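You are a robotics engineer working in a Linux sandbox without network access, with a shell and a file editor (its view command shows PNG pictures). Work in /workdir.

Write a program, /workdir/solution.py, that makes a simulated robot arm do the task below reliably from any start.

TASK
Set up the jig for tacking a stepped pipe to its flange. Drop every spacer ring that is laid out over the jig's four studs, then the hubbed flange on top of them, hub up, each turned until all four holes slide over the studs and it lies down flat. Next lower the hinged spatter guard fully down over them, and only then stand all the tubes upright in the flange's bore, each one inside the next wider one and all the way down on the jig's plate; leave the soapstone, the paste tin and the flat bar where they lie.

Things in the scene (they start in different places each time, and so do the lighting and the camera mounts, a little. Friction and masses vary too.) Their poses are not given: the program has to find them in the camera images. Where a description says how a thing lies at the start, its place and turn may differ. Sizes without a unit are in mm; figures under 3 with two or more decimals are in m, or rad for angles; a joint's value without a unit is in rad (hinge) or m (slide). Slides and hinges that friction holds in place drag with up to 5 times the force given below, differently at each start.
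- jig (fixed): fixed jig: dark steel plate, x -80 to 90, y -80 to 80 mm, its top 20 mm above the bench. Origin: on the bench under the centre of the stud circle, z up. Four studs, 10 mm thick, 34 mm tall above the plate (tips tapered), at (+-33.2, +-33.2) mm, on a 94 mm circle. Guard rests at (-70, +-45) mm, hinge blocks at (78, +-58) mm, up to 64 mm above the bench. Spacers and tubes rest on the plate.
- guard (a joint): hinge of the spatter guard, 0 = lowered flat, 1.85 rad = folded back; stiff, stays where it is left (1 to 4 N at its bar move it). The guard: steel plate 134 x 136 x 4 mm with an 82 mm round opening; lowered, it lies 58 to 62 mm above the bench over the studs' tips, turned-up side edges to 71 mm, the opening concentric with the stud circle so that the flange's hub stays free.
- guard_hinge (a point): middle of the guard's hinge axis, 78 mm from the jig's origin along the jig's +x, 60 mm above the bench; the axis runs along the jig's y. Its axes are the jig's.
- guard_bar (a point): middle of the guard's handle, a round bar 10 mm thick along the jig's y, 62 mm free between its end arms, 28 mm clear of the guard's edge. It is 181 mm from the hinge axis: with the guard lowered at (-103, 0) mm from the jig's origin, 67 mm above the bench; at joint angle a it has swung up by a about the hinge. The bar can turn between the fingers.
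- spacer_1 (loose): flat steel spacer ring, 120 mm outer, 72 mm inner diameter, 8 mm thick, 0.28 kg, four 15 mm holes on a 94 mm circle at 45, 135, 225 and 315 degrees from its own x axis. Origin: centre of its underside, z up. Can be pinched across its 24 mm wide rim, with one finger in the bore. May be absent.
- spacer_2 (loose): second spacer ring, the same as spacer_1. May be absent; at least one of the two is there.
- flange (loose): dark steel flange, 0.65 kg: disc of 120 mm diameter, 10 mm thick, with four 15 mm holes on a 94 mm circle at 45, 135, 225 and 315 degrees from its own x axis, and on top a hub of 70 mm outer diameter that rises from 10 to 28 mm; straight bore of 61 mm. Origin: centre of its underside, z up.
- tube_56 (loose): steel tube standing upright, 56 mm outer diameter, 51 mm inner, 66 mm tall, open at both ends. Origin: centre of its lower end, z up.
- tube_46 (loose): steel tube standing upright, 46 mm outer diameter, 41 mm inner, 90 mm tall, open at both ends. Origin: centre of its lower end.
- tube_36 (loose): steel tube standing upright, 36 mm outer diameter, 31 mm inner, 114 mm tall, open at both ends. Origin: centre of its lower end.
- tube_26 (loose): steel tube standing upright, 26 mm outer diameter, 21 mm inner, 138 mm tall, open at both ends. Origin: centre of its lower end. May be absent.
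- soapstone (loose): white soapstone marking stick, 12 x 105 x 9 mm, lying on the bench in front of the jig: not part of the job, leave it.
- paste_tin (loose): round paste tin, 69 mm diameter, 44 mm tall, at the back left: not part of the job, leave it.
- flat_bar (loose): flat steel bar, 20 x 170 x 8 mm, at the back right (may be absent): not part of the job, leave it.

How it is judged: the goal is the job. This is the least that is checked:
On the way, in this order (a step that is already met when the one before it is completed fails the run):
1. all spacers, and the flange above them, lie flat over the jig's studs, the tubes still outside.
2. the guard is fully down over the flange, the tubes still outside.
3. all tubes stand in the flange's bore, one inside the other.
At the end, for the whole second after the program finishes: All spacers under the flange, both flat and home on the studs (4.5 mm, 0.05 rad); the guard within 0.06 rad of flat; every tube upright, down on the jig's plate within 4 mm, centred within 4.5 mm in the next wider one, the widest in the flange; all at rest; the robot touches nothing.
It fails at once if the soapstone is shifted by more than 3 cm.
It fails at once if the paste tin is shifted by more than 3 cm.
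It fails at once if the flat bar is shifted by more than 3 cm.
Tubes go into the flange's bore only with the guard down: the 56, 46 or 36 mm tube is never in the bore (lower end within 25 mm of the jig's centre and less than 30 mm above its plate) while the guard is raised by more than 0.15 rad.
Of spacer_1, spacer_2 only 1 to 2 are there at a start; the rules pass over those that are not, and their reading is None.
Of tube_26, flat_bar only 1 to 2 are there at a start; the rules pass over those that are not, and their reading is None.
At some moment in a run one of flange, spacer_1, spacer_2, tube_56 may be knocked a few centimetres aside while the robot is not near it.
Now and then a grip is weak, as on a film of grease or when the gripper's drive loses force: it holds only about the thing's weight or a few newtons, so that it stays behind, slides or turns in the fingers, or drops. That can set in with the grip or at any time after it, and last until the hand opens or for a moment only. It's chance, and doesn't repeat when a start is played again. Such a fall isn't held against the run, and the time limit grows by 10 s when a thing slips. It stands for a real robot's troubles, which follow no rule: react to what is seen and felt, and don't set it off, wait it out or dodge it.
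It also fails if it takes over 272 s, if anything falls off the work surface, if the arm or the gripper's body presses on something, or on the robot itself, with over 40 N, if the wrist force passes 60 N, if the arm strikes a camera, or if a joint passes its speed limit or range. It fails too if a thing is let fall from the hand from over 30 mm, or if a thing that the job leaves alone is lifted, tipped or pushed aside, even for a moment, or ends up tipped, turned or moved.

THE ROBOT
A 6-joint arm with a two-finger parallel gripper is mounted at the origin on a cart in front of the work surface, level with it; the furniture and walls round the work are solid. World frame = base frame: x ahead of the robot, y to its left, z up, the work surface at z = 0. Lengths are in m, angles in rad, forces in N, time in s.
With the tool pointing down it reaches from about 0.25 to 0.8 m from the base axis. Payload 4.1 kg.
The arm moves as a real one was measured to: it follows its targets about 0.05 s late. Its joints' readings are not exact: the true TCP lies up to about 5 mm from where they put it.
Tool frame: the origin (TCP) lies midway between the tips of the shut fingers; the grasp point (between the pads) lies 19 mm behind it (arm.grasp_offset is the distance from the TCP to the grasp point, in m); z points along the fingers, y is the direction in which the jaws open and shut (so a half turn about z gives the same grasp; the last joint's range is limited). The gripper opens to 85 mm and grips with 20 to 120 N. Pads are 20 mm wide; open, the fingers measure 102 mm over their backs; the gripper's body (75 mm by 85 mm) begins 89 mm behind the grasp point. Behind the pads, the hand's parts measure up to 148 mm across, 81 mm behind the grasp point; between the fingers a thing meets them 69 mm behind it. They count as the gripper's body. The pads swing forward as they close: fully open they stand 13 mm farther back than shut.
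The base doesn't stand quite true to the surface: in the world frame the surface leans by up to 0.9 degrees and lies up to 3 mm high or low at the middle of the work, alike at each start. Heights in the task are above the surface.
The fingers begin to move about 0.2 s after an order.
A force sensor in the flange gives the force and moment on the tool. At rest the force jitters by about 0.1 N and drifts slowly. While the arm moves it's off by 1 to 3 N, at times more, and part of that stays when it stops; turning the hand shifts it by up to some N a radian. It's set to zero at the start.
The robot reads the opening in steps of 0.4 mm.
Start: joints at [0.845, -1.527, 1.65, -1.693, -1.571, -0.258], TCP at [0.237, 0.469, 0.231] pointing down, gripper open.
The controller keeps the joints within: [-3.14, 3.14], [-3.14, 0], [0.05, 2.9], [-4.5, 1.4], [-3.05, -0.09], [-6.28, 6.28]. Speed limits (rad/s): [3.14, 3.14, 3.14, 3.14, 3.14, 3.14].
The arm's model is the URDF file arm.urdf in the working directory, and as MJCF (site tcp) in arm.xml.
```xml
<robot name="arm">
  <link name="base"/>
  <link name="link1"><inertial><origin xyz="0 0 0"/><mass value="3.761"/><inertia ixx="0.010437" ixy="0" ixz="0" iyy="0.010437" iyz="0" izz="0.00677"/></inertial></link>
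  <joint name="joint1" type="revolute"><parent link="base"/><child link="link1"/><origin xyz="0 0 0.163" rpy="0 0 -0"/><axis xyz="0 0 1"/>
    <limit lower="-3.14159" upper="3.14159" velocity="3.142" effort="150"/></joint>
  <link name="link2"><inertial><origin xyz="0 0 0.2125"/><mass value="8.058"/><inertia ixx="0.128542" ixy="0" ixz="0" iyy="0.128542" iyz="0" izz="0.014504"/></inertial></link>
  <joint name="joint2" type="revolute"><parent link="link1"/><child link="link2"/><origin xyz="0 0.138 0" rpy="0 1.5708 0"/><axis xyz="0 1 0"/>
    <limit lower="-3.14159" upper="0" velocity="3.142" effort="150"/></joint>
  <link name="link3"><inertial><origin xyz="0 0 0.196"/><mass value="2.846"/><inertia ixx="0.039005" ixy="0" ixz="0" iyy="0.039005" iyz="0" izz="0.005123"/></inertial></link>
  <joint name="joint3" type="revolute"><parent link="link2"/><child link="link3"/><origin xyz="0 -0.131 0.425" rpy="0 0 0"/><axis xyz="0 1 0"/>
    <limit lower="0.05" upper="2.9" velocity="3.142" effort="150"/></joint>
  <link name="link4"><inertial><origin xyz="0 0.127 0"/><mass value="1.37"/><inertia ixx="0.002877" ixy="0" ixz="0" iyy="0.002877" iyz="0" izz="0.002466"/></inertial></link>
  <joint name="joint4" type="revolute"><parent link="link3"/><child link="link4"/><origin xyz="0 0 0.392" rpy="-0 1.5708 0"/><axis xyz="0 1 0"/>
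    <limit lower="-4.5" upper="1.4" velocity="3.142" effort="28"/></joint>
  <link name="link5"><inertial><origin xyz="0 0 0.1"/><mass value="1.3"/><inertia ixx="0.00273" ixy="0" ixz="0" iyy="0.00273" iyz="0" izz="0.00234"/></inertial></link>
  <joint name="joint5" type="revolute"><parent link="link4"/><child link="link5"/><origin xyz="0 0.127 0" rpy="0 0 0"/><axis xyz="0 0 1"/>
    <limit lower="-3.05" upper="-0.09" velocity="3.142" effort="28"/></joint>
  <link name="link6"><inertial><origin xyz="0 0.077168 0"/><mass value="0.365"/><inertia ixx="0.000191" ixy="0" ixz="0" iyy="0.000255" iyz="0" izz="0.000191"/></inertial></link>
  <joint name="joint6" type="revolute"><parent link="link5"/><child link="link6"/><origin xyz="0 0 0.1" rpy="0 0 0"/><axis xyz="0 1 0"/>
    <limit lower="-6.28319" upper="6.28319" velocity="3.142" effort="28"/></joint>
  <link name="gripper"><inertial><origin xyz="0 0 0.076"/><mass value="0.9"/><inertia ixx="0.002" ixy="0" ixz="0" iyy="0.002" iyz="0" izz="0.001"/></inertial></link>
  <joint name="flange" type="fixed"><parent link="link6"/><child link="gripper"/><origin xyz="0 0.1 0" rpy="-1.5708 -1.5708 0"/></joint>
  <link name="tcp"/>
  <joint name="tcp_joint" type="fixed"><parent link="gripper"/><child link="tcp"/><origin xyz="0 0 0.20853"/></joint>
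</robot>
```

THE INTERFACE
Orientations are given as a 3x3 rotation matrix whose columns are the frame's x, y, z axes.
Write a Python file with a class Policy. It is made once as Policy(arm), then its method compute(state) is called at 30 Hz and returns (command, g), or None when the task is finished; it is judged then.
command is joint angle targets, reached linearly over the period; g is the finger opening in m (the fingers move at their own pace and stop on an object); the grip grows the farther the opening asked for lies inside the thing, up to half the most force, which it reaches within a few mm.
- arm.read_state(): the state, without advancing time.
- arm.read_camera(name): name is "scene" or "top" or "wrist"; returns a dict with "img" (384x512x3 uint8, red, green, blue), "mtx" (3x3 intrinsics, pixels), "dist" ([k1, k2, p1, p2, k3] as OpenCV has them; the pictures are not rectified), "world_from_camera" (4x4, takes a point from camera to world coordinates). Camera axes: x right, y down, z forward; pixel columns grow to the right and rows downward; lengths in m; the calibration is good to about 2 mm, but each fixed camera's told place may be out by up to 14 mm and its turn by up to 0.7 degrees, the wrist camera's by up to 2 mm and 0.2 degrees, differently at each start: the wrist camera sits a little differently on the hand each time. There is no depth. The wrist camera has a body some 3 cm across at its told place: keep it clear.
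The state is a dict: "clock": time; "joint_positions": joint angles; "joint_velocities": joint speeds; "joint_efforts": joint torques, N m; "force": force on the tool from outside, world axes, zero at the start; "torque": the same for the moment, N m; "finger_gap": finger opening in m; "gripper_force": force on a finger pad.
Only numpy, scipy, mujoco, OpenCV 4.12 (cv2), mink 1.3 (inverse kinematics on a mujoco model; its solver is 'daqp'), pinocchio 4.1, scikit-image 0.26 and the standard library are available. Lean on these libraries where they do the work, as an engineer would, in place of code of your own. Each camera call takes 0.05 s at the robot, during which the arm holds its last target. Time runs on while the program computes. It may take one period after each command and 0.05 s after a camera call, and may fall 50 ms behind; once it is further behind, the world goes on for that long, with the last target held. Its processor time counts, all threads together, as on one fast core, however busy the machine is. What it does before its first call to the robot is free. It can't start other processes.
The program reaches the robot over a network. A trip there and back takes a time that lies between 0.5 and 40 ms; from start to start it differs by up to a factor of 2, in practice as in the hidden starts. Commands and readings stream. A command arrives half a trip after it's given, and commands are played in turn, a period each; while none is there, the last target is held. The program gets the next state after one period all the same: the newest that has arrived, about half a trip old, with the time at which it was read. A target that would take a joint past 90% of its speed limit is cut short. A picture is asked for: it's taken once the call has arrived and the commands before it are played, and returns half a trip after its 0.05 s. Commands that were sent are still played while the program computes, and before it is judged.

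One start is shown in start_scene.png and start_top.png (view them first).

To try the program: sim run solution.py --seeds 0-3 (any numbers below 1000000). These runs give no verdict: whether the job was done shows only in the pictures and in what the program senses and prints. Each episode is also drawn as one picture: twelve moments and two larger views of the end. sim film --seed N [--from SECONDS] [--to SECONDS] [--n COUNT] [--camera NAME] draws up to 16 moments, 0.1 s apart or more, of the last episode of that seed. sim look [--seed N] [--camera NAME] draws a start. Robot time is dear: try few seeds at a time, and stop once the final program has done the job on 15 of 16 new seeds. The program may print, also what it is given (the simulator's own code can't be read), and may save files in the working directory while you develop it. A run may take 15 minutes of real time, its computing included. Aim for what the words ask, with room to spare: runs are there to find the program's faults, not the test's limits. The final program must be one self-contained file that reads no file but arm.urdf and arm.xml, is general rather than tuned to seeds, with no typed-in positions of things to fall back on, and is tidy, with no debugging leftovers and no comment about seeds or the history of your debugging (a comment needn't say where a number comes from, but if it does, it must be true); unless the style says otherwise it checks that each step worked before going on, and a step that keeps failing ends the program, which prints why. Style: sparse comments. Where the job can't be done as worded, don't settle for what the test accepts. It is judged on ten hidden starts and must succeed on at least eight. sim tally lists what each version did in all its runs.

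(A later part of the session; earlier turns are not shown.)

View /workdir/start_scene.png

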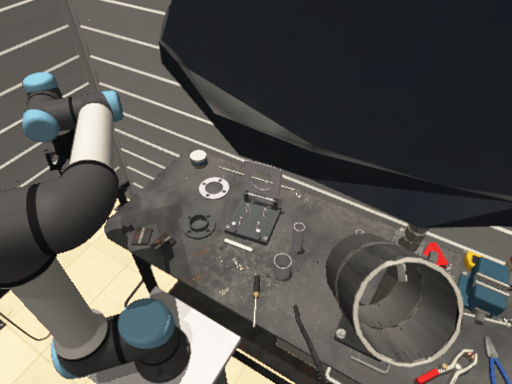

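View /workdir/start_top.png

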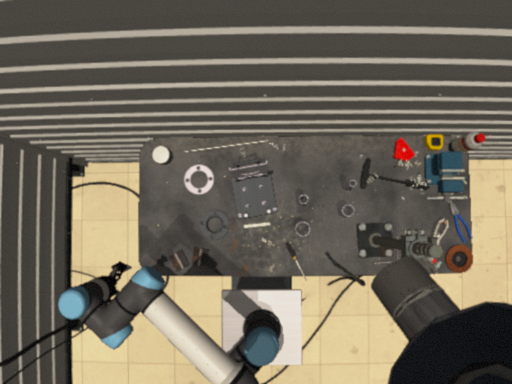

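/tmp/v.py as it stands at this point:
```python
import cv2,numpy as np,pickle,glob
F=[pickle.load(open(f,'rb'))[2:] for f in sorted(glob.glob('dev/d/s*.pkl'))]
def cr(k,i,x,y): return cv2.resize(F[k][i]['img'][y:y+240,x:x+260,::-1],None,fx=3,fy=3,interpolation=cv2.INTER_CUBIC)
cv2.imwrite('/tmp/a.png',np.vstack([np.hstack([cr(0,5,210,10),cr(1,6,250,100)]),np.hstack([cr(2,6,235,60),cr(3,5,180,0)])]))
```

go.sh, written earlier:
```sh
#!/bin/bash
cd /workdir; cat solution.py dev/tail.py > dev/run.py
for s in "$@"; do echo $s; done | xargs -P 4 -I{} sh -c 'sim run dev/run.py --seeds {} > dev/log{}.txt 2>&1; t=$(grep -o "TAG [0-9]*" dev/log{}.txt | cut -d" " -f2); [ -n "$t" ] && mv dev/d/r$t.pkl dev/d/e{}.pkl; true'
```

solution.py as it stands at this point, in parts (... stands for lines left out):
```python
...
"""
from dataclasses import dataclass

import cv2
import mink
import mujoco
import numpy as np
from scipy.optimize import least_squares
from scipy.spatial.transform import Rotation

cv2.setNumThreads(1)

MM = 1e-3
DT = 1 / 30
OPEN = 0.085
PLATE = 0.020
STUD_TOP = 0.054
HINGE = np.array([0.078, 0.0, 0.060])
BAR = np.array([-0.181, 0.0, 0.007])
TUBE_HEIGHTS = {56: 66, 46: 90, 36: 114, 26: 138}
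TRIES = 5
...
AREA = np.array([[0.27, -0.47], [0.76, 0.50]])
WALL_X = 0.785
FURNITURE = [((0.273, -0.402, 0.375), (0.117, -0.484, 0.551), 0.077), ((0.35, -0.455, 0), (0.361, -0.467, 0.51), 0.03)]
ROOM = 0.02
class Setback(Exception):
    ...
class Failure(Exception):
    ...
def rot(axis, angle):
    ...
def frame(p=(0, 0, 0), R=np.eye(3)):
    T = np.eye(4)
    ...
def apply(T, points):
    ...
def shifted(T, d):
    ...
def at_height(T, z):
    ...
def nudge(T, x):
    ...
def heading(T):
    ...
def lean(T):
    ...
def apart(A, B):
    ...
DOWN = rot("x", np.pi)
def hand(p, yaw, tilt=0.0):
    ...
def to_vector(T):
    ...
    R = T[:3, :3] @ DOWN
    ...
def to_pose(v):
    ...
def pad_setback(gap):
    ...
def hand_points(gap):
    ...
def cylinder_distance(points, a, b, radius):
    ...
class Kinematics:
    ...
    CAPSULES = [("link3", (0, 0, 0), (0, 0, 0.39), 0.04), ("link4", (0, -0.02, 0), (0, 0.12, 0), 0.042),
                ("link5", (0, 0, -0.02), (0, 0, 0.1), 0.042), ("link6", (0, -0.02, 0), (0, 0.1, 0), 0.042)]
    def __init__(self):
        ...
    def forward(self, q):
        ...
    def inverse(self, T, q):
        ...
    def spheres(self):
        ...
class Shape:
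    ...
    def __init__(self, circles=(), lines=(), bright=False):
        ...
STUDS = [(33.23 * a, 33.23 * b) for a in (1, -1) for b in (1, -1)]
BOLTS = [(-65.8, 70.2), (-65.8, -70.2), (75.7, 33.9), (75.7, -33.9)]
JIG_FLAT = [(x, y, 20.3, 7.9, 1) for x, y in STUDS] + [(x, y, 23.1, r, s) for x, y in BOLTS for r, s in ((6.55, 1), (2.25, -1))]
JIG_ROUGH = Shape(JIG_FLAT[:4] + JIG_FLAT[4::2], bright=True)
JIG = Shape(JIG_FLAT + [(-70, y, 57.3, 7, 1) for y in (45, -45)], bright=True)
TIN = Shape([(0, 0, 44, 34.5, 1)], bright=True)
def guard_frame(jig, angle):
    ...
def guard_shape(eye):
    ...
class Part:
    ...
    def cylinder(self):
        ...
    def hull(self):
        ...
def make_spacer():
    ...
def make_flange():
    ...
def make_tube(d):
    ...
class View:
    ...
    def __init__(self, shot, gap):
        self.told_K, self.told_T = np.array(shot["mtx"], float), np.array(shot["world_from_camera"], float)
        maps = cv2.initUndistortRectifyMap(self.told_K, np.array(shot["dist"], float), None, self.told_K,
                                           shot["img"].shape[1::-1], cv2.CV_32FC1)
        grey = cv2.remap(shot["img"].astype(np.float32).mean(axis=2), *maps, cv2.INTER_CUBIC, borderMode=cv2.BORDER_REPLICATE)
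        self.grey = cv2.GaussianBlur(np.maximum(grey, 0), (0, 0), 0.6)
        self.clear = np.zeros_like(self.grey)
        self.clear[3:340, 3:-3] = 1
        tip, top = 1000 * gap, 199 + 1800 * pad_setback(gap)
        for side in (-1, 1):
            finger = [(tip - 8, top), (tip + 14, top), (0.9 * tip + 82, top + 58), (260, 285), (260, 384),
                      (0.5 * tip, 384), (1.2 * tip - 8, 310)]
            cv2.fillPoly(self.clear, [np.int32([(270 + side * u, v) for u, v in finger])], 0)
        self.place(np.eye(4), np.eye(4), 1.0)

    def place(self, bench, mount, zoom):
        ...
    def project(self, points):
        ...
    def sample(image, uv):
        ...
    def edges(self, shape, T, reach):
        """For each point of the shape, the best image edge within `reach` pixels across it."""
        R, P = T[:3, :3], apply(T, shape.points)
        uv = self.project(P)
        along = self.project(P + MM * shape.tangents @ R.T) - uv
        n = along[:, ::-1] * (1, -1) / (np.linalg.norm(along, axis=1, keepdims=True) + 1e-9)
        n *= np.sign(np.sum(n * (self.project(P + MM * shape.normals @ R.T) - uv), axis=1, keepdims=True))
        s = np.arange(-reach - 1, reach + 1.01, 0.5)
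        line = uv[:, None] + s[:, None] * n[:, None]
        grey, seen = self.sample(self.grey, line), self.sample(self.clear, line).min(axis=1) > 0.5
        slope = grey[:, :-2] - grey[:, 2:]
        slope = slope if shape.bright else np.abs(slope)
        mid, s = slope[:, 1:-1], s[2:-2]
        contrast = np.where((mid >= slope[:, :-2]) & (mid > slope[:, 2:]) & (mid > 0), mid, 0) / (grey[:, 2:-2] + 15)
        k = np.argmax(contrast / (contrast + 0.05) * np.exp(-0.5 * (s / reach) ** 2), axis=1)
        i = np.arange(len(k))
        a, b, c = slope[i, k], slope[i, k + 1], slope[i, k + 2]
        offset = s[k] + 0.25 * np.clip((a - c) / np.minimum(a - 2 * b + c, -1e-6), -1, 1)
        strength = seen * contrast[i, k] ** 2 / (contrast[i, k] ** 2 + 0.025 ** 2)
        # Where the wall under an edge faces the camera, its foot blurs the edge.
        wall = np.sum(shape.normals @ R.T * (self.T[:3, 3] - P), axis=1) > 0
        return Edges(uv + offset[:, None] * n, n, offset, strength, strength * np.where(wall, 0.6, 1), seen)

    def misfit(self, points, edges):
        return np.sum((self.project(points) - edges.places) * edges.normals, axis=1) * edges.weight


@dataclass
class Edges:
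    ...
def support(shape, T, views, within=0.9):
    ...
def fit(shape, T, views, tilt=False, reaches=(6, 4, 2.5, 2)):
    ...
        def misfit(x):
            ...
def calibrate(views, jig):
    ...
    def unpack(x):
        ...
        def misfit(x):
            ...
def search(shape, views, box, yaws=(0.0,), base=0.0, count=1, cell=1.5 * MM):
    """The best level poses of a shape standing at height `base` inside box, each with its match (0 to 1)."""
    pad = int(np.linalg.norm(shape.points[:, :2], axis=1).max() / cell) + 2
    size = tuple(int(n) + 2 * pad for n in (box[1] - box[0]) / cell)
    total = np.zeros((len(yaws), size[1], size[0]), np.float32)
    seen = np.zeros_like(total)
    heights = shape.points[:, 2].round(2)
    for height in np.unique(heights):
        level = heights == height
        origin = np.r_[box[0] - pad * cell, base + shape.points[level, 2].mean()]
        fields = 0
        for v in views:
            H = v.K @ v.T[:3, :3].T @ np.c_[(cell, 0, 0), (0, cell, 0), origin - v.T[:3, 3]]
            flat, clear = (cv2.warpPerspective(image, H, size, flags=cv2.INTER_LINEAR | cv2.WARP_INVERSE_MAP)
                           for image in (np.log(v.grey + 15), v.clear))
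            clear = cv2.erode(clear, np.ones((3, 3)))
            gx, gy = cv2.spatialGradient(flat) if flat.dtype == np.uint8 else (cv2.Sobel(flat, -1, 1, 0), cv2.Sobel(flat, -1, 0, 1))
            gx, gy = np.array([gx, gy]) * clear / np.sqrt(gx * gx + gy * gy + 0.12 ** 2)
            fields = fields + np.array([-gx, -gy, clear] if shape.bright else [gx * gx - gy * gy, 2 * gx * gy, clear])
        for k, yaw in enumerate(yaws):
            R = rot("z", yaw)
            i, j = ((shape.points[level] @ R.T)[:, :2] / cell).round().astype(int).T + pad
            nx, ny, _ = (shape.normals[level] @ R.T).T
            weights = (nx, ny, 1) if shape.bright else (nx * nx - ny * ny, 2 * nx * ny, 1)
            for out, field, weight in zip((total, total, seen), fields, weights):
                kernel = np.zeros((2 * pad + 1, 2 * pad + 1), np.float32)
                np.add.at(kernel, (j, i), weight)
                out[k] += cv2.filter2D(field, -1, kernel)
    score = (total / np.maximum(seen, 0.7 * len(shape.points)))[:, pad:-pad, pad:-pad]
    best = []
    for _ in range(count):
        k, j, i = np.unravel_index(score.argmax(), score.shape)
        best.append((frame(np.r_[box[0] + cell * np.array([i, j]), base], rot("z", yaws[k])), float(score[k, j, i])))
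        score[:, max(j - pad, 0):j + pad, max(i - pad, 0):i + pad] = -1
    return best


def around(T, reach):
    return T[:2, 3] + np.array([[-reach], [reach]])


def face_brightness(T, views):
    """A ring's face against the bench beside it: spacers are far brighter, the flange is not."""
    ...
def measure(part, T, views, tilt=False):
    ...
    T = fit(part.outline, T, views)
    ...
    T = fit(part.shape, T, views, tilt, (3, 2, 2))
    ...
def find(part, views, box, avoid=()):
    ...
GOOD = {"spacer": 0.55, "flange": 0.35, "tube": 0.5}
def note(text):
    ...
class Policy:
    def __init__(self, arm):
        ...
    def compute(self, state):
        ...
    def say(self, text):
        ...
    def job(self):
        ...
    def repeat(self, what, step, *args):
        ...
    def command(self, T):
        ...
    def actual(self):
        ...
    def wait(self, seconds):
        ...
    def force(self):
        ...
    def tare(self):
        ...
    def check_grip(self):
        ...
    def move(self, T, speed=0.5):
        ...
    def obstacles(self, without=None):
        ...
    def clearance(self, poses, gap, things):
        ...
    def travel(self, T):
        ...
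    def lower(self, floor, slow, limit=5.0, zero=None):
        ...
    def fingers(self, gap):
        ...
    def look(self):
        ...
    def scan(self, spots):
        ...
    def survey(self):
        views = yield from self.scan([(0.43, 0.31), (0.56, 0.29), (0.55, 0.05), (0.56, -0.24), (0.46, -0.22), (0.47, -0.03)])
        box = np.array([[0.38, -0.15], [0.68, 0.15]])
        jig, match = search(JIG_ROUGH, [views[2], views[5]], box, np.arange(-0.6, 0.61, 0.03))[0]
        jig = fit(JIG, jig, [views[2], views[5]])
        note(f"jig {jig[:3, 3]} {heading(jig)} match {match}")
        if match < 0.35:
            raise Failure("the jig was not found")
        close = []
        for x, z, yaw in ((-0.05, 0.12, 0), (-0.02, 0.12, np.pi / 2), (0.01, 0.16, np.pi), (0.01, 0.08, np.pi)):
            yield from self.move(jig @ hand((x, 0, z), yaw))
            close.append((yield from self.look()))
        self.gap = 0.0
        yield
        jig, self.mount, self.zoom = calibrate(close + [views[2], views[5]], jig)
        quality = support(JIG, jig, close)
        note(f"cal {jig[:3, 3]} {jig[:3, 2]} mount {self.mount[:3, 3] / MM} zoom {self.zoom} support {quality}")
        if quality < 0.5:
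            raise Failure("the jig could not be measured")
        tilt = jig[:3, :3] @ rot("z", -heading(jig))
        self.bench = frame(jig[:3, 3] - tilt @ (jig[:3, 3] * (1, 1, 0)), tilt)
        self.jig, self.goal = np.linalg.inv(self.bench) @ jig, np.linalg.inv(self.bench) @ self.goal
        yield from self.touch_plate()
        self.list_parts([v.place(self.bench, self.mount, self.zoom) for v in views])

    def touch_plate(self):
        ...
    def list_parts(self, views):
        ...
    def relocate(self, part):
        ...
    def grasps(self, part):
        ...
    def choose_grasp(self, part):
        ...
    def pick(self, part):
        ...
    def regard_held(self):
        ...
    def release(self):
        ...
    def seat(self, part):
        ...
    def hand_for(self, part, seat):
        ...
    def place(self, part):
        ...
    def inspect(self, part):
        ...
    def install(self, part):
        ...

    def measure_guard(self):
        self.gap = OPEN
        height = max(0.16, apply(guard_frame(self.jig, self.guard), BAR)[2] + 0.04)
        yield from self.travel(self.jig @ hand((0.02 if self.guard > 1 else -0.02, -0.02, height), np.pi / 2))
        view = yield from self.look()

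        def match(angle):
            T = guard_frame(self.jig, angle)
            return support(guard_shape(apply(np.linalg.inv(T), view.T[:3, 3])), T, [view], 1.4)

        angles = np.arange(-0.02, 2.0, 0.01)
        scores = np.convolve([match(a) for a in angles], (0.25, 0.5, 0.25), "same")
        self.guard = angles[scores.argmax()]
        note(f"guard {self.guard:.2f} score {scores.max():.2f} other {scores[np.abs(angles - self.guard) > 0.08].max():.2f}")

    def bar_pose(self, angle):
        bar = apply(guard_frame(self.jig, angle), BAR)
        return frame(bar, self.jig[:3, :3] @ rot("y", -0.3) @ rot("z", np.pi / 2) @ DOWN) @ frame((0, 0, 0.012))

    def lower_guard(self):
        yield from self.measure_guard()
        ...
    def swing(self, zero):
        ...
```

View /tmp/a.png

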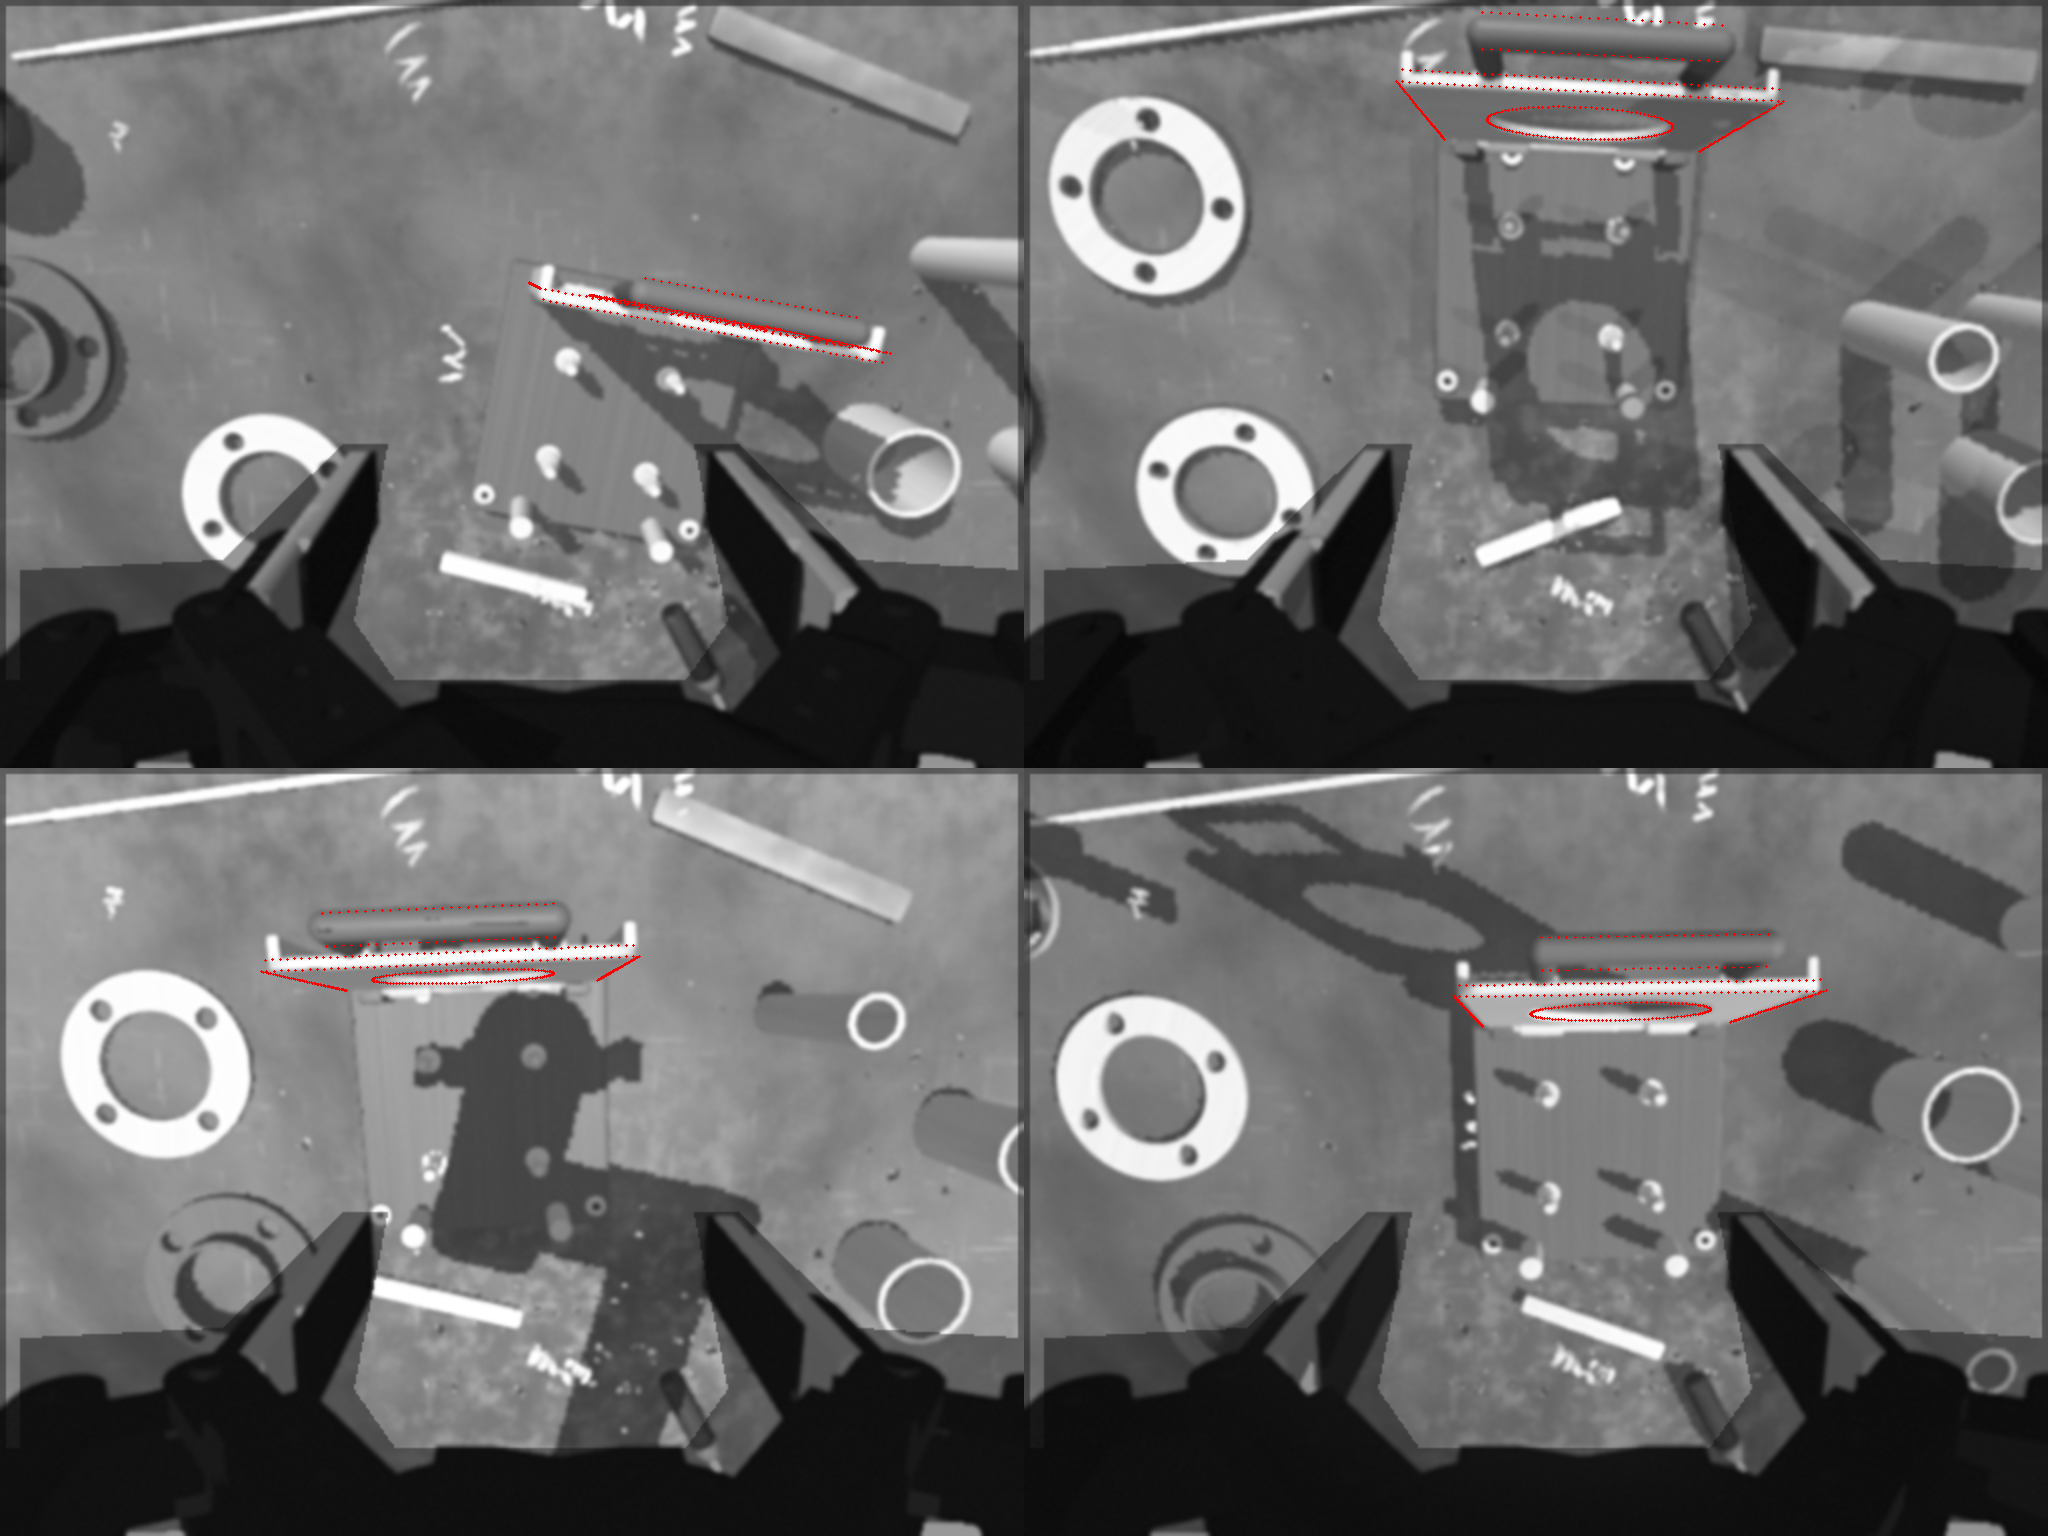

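```bash
cd /workdir; cat > /tmp/v.py <<E
import cv2,numpy as np,pickle,glob
F=[pickle.load(open(f,'rb'))[2:] for f in sorted(glob.glob('dev/d/s*.pkl'))]
rows=[]
for k,i,x,y in [(2,8,70,0),(2,0,270,120),(3,8,80,0),(0,8,240,130)]:
    im=F[k][i]['img'][y:y+170,x:x+190].astype(np.float32)
    g=im.mean(2);L=np.log(cv2.GaussianBlur(im,(0,0),.8)+15);c=L-L.mean(2,keepdims=True)
    gr=lambda a:np.hypot(cv2.Sobel(a,-1,1,0),cv2.Sobel(a,-1,0,1))
    t=[(im-im.mean())*2.5+128,128+c*1500,np.dstack([gr(L.mean(2))*600]*3),np.dstack([np.linalg.norm(gr(c),axis=2)*1500]*3)]
    rows.append(np.hstack([cv2.resize(a.clip(0,255).astype(np.uint8)[:,:,::-1],None,fx=2,fy=2) for a in t]))
cv2.imwrite('/tmp/a.png',np.vstack(rows))
E
python /tmp/v.py
```

View /tmp/a.png

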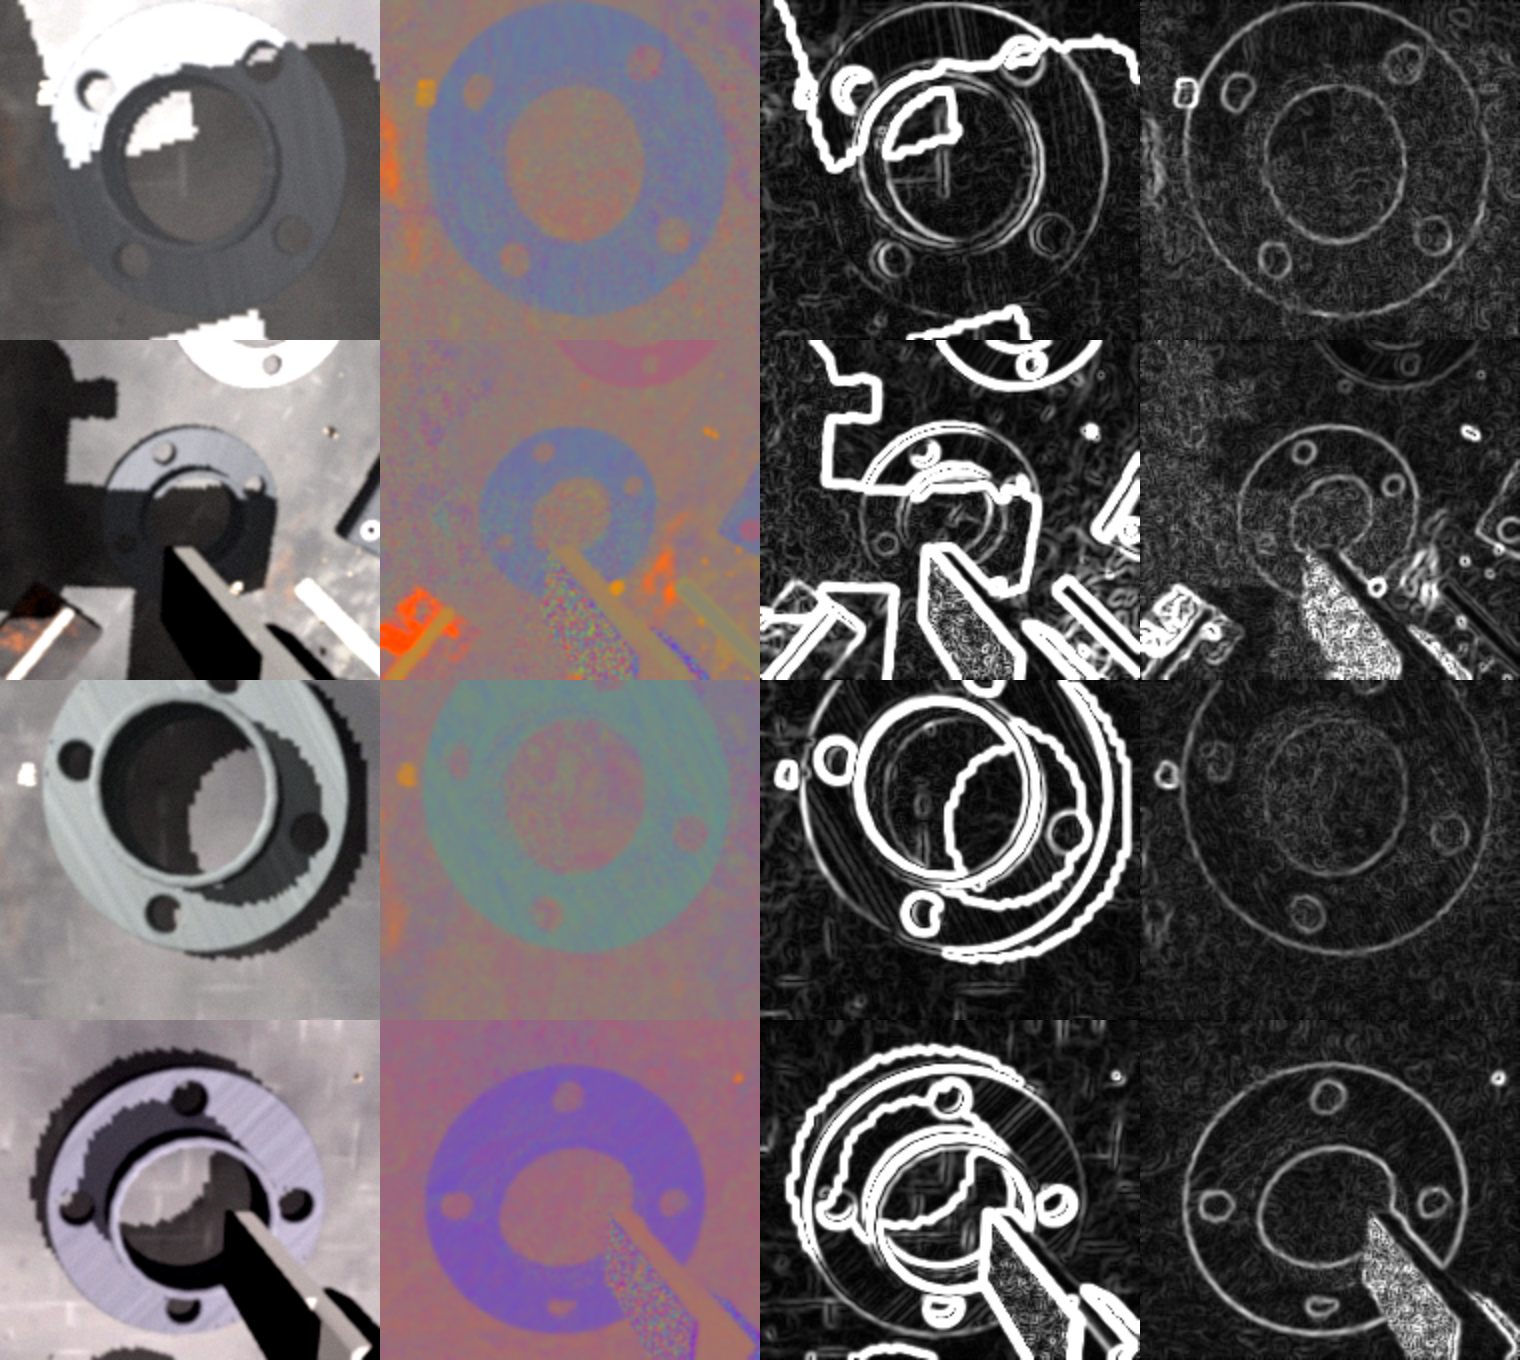

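```bash
cd /workdir; cat > /tmp/ed.py <<'E'
import re
s=open('solution.py').read()
def rep(a,b):
    global s
    assert s.count(a)==1,(s.count(a),a)
    s=s.replace(a,b)
def between(a,b,new):
    global s
    i=s.index(a);j=s.index(b,i);s=s[:i]+new+s[j:]
E
cat > /tmp/e1.py <<'E'
exec(open('/tmp/ed.py').read())
rep("from scipy.optimize","from scipy import fft\nfrom scipy.optimize")
between("        grey = cv2.remap(shot","        self.clear = np.zeros_like",'''        rgb = cv2.remap(shot["img"], *maps, cv2.INTER_CUBIC, borderMode=cv2.BORDER_REPLICATE).astype(np.float32)
        self.grey = cv2.GaussianBlur(rgb.mean(axis=2), (0, 0), 0.6)
        # Shadows leave the tint alone, so it shows dark steel where brightness does not.
        r, g, b = cv2.split(np.log(cv2.GaussianBlur(rgb, (0, 0), 1.1) + 15))
        self.tint = cv2.merge([3 * (r - b), 3.4 * (g - (r + b) / 2)])
''')
rep('''        slope = slope if shape.bright else np.abs(slope)
''','''        if not shape.bright:
            tint = self.sample(self.tint, line)
            slope = np.hypot(slope, (grey[:, 1:-1] + 15) * np.linalg.norm(tint[:, :-2] - tint[:, 2:], axis=2))
''')
rep('''    def misfit(self, points, edges):''','''    def edge_field(self, origin, size, cell, bright):
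        """Edge directions on a level grid, and where the grid is visible. Unless `bright`, angles are doubled."""
        H = self.K @ self.T[:3, :3].T @ np.c_[(cell, 0, 0), (0, cell, 0), origin - self.T[:3, 3]]
        layers = [self.clear, np.log(self.grey + 15)] + ([] if bright else list(cv2.split(self.tint)))
        clear, *flat = (cv2.warpPerspective(a, H, size, flags=cv2.INTER_LINEAR | cv2.WARP_INVERSE_MAP) for a in layers)
        clear = cv2.erode(clear, np.ones((3, 3)))
        gx, gy = (np.array([cv2.Sobel(a, -1, *d) for a in flat]) for d in ((1, 0), (0, 1)))
        energy = (gx * gx + gy * gy).sum(axis=0) + 0.12 ** 2
        if bright:
            return np.array([-gx[0] / np.sqrt(energy), -gy[0] / np.sqrt(energy), np.ones_like(clear)]) * clear
        return np.array([(gx * gx - gy * gy).sum(axis=0), 2 * (gx * gy).sum(axis=0), energy]) / energy * clear

    def misfit(self, points, edges):''')
between("    size = tuple(int(n) + 2 * pad","    best = []",'''    nx, ny = (int(n) for n in (box[1] - box[0]) / cell)
    grid = tuple(fft.next_fast_len(n + 2 * pad, real=True) for n in (ny, nx))
    heights = shape.points[:, 2].round(2)
    levels = [heights == height for height in np.unique(heights)]
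    origins = [np.r_[box[0] - pad * cell, base + shape.points[level, 2].mean()] for level in levels]
    fields = [fft.rfft2(sum(v.edge_field(o, grid[::-1], cell, shape.bright) for v in views)) for o in origins]
    score = []
    for yaw in yaws:
        R, product = rot("z", yaw), 0
        for level, field in zip(levels, fields):
            i, j = ((shape.points[level] @ R.T)[:, :2] / cell).round().astype(int).T + pad
            c, s, _ = (shape.normals[level] @ R.T).T
            kernels = np.zeros((3, *grid), np.float32)
            for kernel, weight in zip(kernels, (c, s, 1) if shape.bright else (c * c - s * s, 2 * c * s, 1)):
                np.add.at(kernel, (j, i), weight)
            product = product + field * fft.rfft2(kernels).conj()
        total, seen = fft.irfft2(np.array([product[0] + product[1], product[2]]), grid)[:, :ny, :nx]
        score.append(total / np.maximum(seen, 0.7 * len(shape.points)))
    score = np.array(score)
''')
rep('''def around(T, reach):''','''def guard_angle(jig, views):
    """The guard's angle that best explains the pictures, and its support."""
    def match(T, view):
        return support(guard_shape(apply(np.linalg.inv(T), view.T[:3, 3])), T, [view], 1.4)

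    angles = np.arange(-0.03, 2.0, 0.01)
    scores = np.convolve([np.mean([match(guard_frame(jig, a), v) for v in views]) for a in angles], (0.25, 0.5, 0.25), "same")
    best = scores.argmax()
    note(f"guard {angles[best]:.2f} score {scores.max():.2f} other {scores[np.abs(angles - angles[best]) > 0.08].max():.2f}")
    return angles[best], scores[best]


def around(T, reach):''')
between("\n        def match(angle):","    def bar_pose",'''        self.guard, _ = guard_angle(self.jig, [view])

''')
rep('''        self.list_parts([v.place(self.bench, self.mount, self.zoom) for v in views])
''','''        self.list_parts([v.place(self.bench, self.mount, self.zoom) for v in views])
        self.guard, _ = guard_angle(self.jig, [views[2], views[5]])
''')
open('solution.py','w').write(s)
E
python /tmp/e1.py; OMP_NUM_THREADS=1 python dev/t4.py | grep -v "match 0.[34]"; time dev/go.sh 1; cat dev/log1.txt
```

```text
dev/d/s458186.pkl
[ 0.4806 -0.0508  0.0043] 0.7045996785163879 1.2117627009999996
[ 0.481  -0.05   -0.0021] [ 0.0003 -0.0013 -0.0002] 1.0129100349167135 0.8741627598668004 1.4395826109999996
find spacer [ 0.4198  0.179  -0.0011] match 0.99 support 0.85 face 2.25
find flange [ 0.5264  0.3361 -0.0012] match 0.81 support 0.80 face 1.03
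find tube_56 [ 0.4579 -0.2294  0.0005] match 0.82 support 0.71 face 0.98
find tube_46 [ 0.5702 -0.3942  0.0021] match 0.86 support 0.68 face 1.02
find tube_36 [ 0.4506 -0.3345  0.    ] match 0.92 support 0.71 face 1.01
find tube_26 [ 0.5837 -0.2602  0.0025] match 0.84 support 0.68 face 0.98
   0.0 s  found spacer, flange, tube_56, tube_46, tube_36, tube_26
[0.6615 0.3445 0.    ] 7.696935175999999
guard 1.6300000000000001 0.671505682069252 0.3940479066074685 8.215880463000001
dev/d/s464775.pkl
[ 0.5687 -0.0047  0.0049] 0.7195560932159424 0.2854377629999991
[ 0.5682 -0.0072  0.0005] [ 0.0014 -0.0003 -0.0001] 1.0082202244386553 0.8880239810583727 0.5361424939999999
find spacer [ 0.6206  0.2513 -0.0005] match 1.00 support 0.95 face 2.01
find spacer [ 0.4237  0.2215 -0.0015] match 1.00 support 0.87 face 2.17
find spacer [ 0.4237  0.2215 -0.0015] match 1.00 support 0.87 face 2.17
find flange [ 0.4847  0.4037 -0.0031] match 0.86 support 0.86 face 0.97
find tube_56 [ 0.438  -0.2994  0.0008] match 0.73 support 0.74 face 1.01
find tube_46 [ 0.4049 -0.1457  0.    ] match 0.76 support 0.72 face 1.07
find tube_36 [ 0.536  -0.2103  0.0014] match 0.91 support 0.69 face 0.97
find tube_26 [ 0.5456 -0.2874  0.0007] match 0.92 support 0.77 face 1.01
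   0.0 s  found spacer, spacer, flange, tube_56, tube_46, tube_36, tube_26
[0.645 0.418 0.   ] 4.6520672229999995
guard 1.6 0.6877851094285102 0.6183972941264847 5.031286471000001
dev/d/s488636.pkl
[0.531  0.0296 0.0063] 0.5898018479347229 0.2752708179999992
[0.5302 0.0286 0.0021] [0.0002 0.0009 0.0001] 1.0069789380021172 0.8735567092895508 0.4562976369999987
find spacer [ 0.5368  0.4202 -0.0006] match 1.00 support 0.99 face 2.32
find spacer [0.5574 0.2389 0.0003] match 0.99 support 0.93 face 1.95
find spacer [0.5574 0.2389 0.0003] match 0.99 support 0.93 face 1.95
find flange [ 0.4111  0.2025 -0.0012] match 0.66 support 0.63 face 0.99
find tube_56 [ 0.4181 -0.2417  0.0001] match 0.64 support 0.62 face 0.99
find tube_46 [ 0.5141 -0.2817  0.0008] match 0.83 support 0.68 face 1.01
find tube_36 [ 0.6071 -0.3651 -0.0004] match 0.93 support 0.77 face 0.96
find tube_26 [ 0.589  -0.159   0.0016] match 0.94 support 0.75 face 0.98
   0.0 s  found spacer, spacer, flange, tube_56, tube_46, tube_36, tube_26
[0.651  0.3745 0.    ] 4.080345863000002
guard 1.61 0.6157491692590498 0.5762171680571267 4.444284363000001
dev/d/s492041.pkl
[ 0.5093 -0.0291  0.0061] 0.6411597728729248 0.5476812849999995
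[ 0.5086 -0.0297 -0.0008] [0.0006 0.0003 0.0001] 1.0137265078050894 0.8921306626203191 0.7522224069999979
find spacer [ 0.4746  0.4222 -0.002 ] match 1.00 support 0.90 face 2.16
find spacer [ 0.5422  0.2597 -0.0006] match 0.99 support 0.87 face 2.07
find spacer [ 0.5422  0.2597 -0.0006] match 0.99 support 0.87 face 2.07
find flange [ 0.3927  0.2105 -0.0015] match 0.76 support 0.81 face 1.11
find tube_56 [ 0.5336 -0.2411  0.0005] match 0.89 support 0.73 face 0.99
find tube_46 [ 0.4958 -0.3188  0.0004] match 0.86 support 0.79 face 1.00
find tube_36 [ 0.6444 -0.3048 -0.0061] match 0.93 support 0.97 face 0.99
find tube_36 [ 0.4008 -0.3711  0.02  ] match 0.52 support 0.68 face 0.98
find tube_26 [ 0.4133 -0.2238  0.004 ] match 0.85 support 0.74 face 1.01
   0.0 s  found spacer, spacer, flange, tube_56, tube_46, tube_36, tube_26
[0.657  0.3385 0.    ] 5.163390059999998
guard 1.69 0.7995541947999152 0.5119257447946125 5.569605018999997
seed 1: ran (48.73 s, 3.93 s of it while the program computed)
  peaks (forces smoothed over 0.04 s; joint_speed as a share of its limit): {'wrist_N': 19.59, 'joint_speed': 0.85}
  printed:
       7.2      jig [ 0.572  -0.0114  0.0035] 0.18807915268115727 match 0.7190614938735962
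      13.0      cal [ 0.5725 -0.0138  0.0009] [ 0.0105 -0.006   0.9999] mount [2.1898 0.1948 0.0598] zoom 1.00607083842637 support 0.8355440817120171
      14.7      touch 2.23
      15.4      find spacer [0.4777 0.3825 0.0003] match 0.99 support 0.91 face 1.97
      15.4      find flange [ 0.5353  0.2005 -0.0051] match 0.78 support 0.62 face 1.10
      15.4      find flange [0.6453 0.3727 0.0059] match 0.45 support 0.26 face 1.02
      15.4      find tube_56 [ 0.4444 -0.1574 -0.0003] match 0.73 support 0.73 face 0.96
      15.4      find tube_46 [ 0.4938 -0.2749 -0.0022] match 0.77 support 0.81 face 1.00
      15.4      find tube_46 [ 0.3749 -0.4119  0.0039] match 0.37 support 0.41 face 0.99
      15.4      find tube_36 [ 0.5513 -0.3301 -0.0022] match 0.93 support 0.90 face 1.01
      15.4      find tube_26 [ 0.5093 -0.2005 -0.0014] match 0.78 support 0.84 face 0.99
      15.4      find tube_26 [ 0.3322 -0.0285  0.0116] match 0.37 support 0.45 face 1.00
      15.4 s  found spacer, flange, tube_56, tube_46, tube_36, tube_26
      15.4      guard 1.67 score 0.34 other 0.26
      15.4      grasp room 0.116 tilt 0.00 yaw 3.59
      15.4      route room 0.047 z 0.100 stops 2
      20.3      find spacer [0.4775 0.3825 0.0003] match 0.98 support 0.98 face 2.14
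      22.1      bench touch 4.6321880577729e-05 expected -0.000895031825347458
      22.7      gap 0.019745 force 57.18334222154226 [-4.3577 10.7078  6.5785]
      23.1      held d [ 0.09  0.44 -1.93] rot [ 0.0057 -0.0096 -0.0052] support 0.98
      23.1      route room 0.014 z 0.101 stops 2
      25.7      held d [ 0.05  0.09 -0.08] rot [ 0.0027 -0.0029 -0.0005] support 0.97
      28.7      touch -0.9698743783098581 rim 34.0 at (0, 0) drift [0. 0.]
      29.6      route room 0.046 z 0.100 stops 2
      30.6      inspect d [-0.25  0.72 -0.97] lean 0.009 support 0.82
      30.6 s  spacer on the studs
      30.6      grasp room 0.091 tilt 0.00 yaw 2.40
      30.6      route room 0.041 z 0.100 stops 2
      32.0      find flange [ 0.5357  0.2025 -0.0011] match 0.81 support 0.78 face 1.12
      34.0      gap 0.065338 force 64.00579924680721 [ 0.5511  7.5507 14.4978]
      34.4 s  flange on the studs? Not yet: the flange slipped out of the hand
      34.4      grasp room 0.080 tilt 0.00 yaw 2.40
      34.4      route room 0.097 z 0.085 stops 2
      35.2      find flange [ 0.5323  0.2031 -0.0009] match 0.79 support 0.76 face 1.13
      37.3      gap 0.065338 force 63.95779846792436 [ 0.8073  7.6221 14.5979]
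      37.7 s  flange on the studs? Not yet: the flange slipped out of the hand
      37.7      grasp room 0.081 tilt 0.00 yaw 2.40
      37.7      route room 0.098 z 0.085 stops 2
      38.4      find flange [ 0.5286  0.2035 -0.0011] match 0.80 support 0.78 face 1.13
      40.5      gap 0.065338 force 63.86202786097522 [ 0.9032  8.0304 14.9234]
      40.9 s  flange on the studs? Not yet: the flange slipped out of the hand
      40.9      grasp room 0.082 tilt 0.00 yaw 2.40
      40.9      route room 0.099 z 0.085 stops 2
      41.6      find flange [ 0.5251  0.2043 -0.0011] match 0.79 support 0.77 face 1.13
      43.7      gap 0.065338 force 63.786774830224715 [ 1.0257  7.912  14.5016]
      44.1 s  flange on the studs? Not yet: the flange slipped out of the hand
      44.1      grasp room 0.084 tilt 0.00 yaw 2.39
      44.1      route room 0.101 z 0.085 stops 2
      44.8      find flange [ 0.5216  0.2054 -0.0011] match 0.79 support 0.77 face 1.14
      46.9      gap 0.065338 force 63.710717434296015 [ 1.4545  7.8247 14.8287]
      47.3 s  flange on the studs? Not yet: the flange slipped out of the hand
    Stopped: 'flange on the studs' failed 5 times
    TAG 168464
seed 1 drawn, picture: /workdir/pics/film_7_1.png
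1 run

real	2m37.331s
user	0m0.079s
sys	0m0.028s
```

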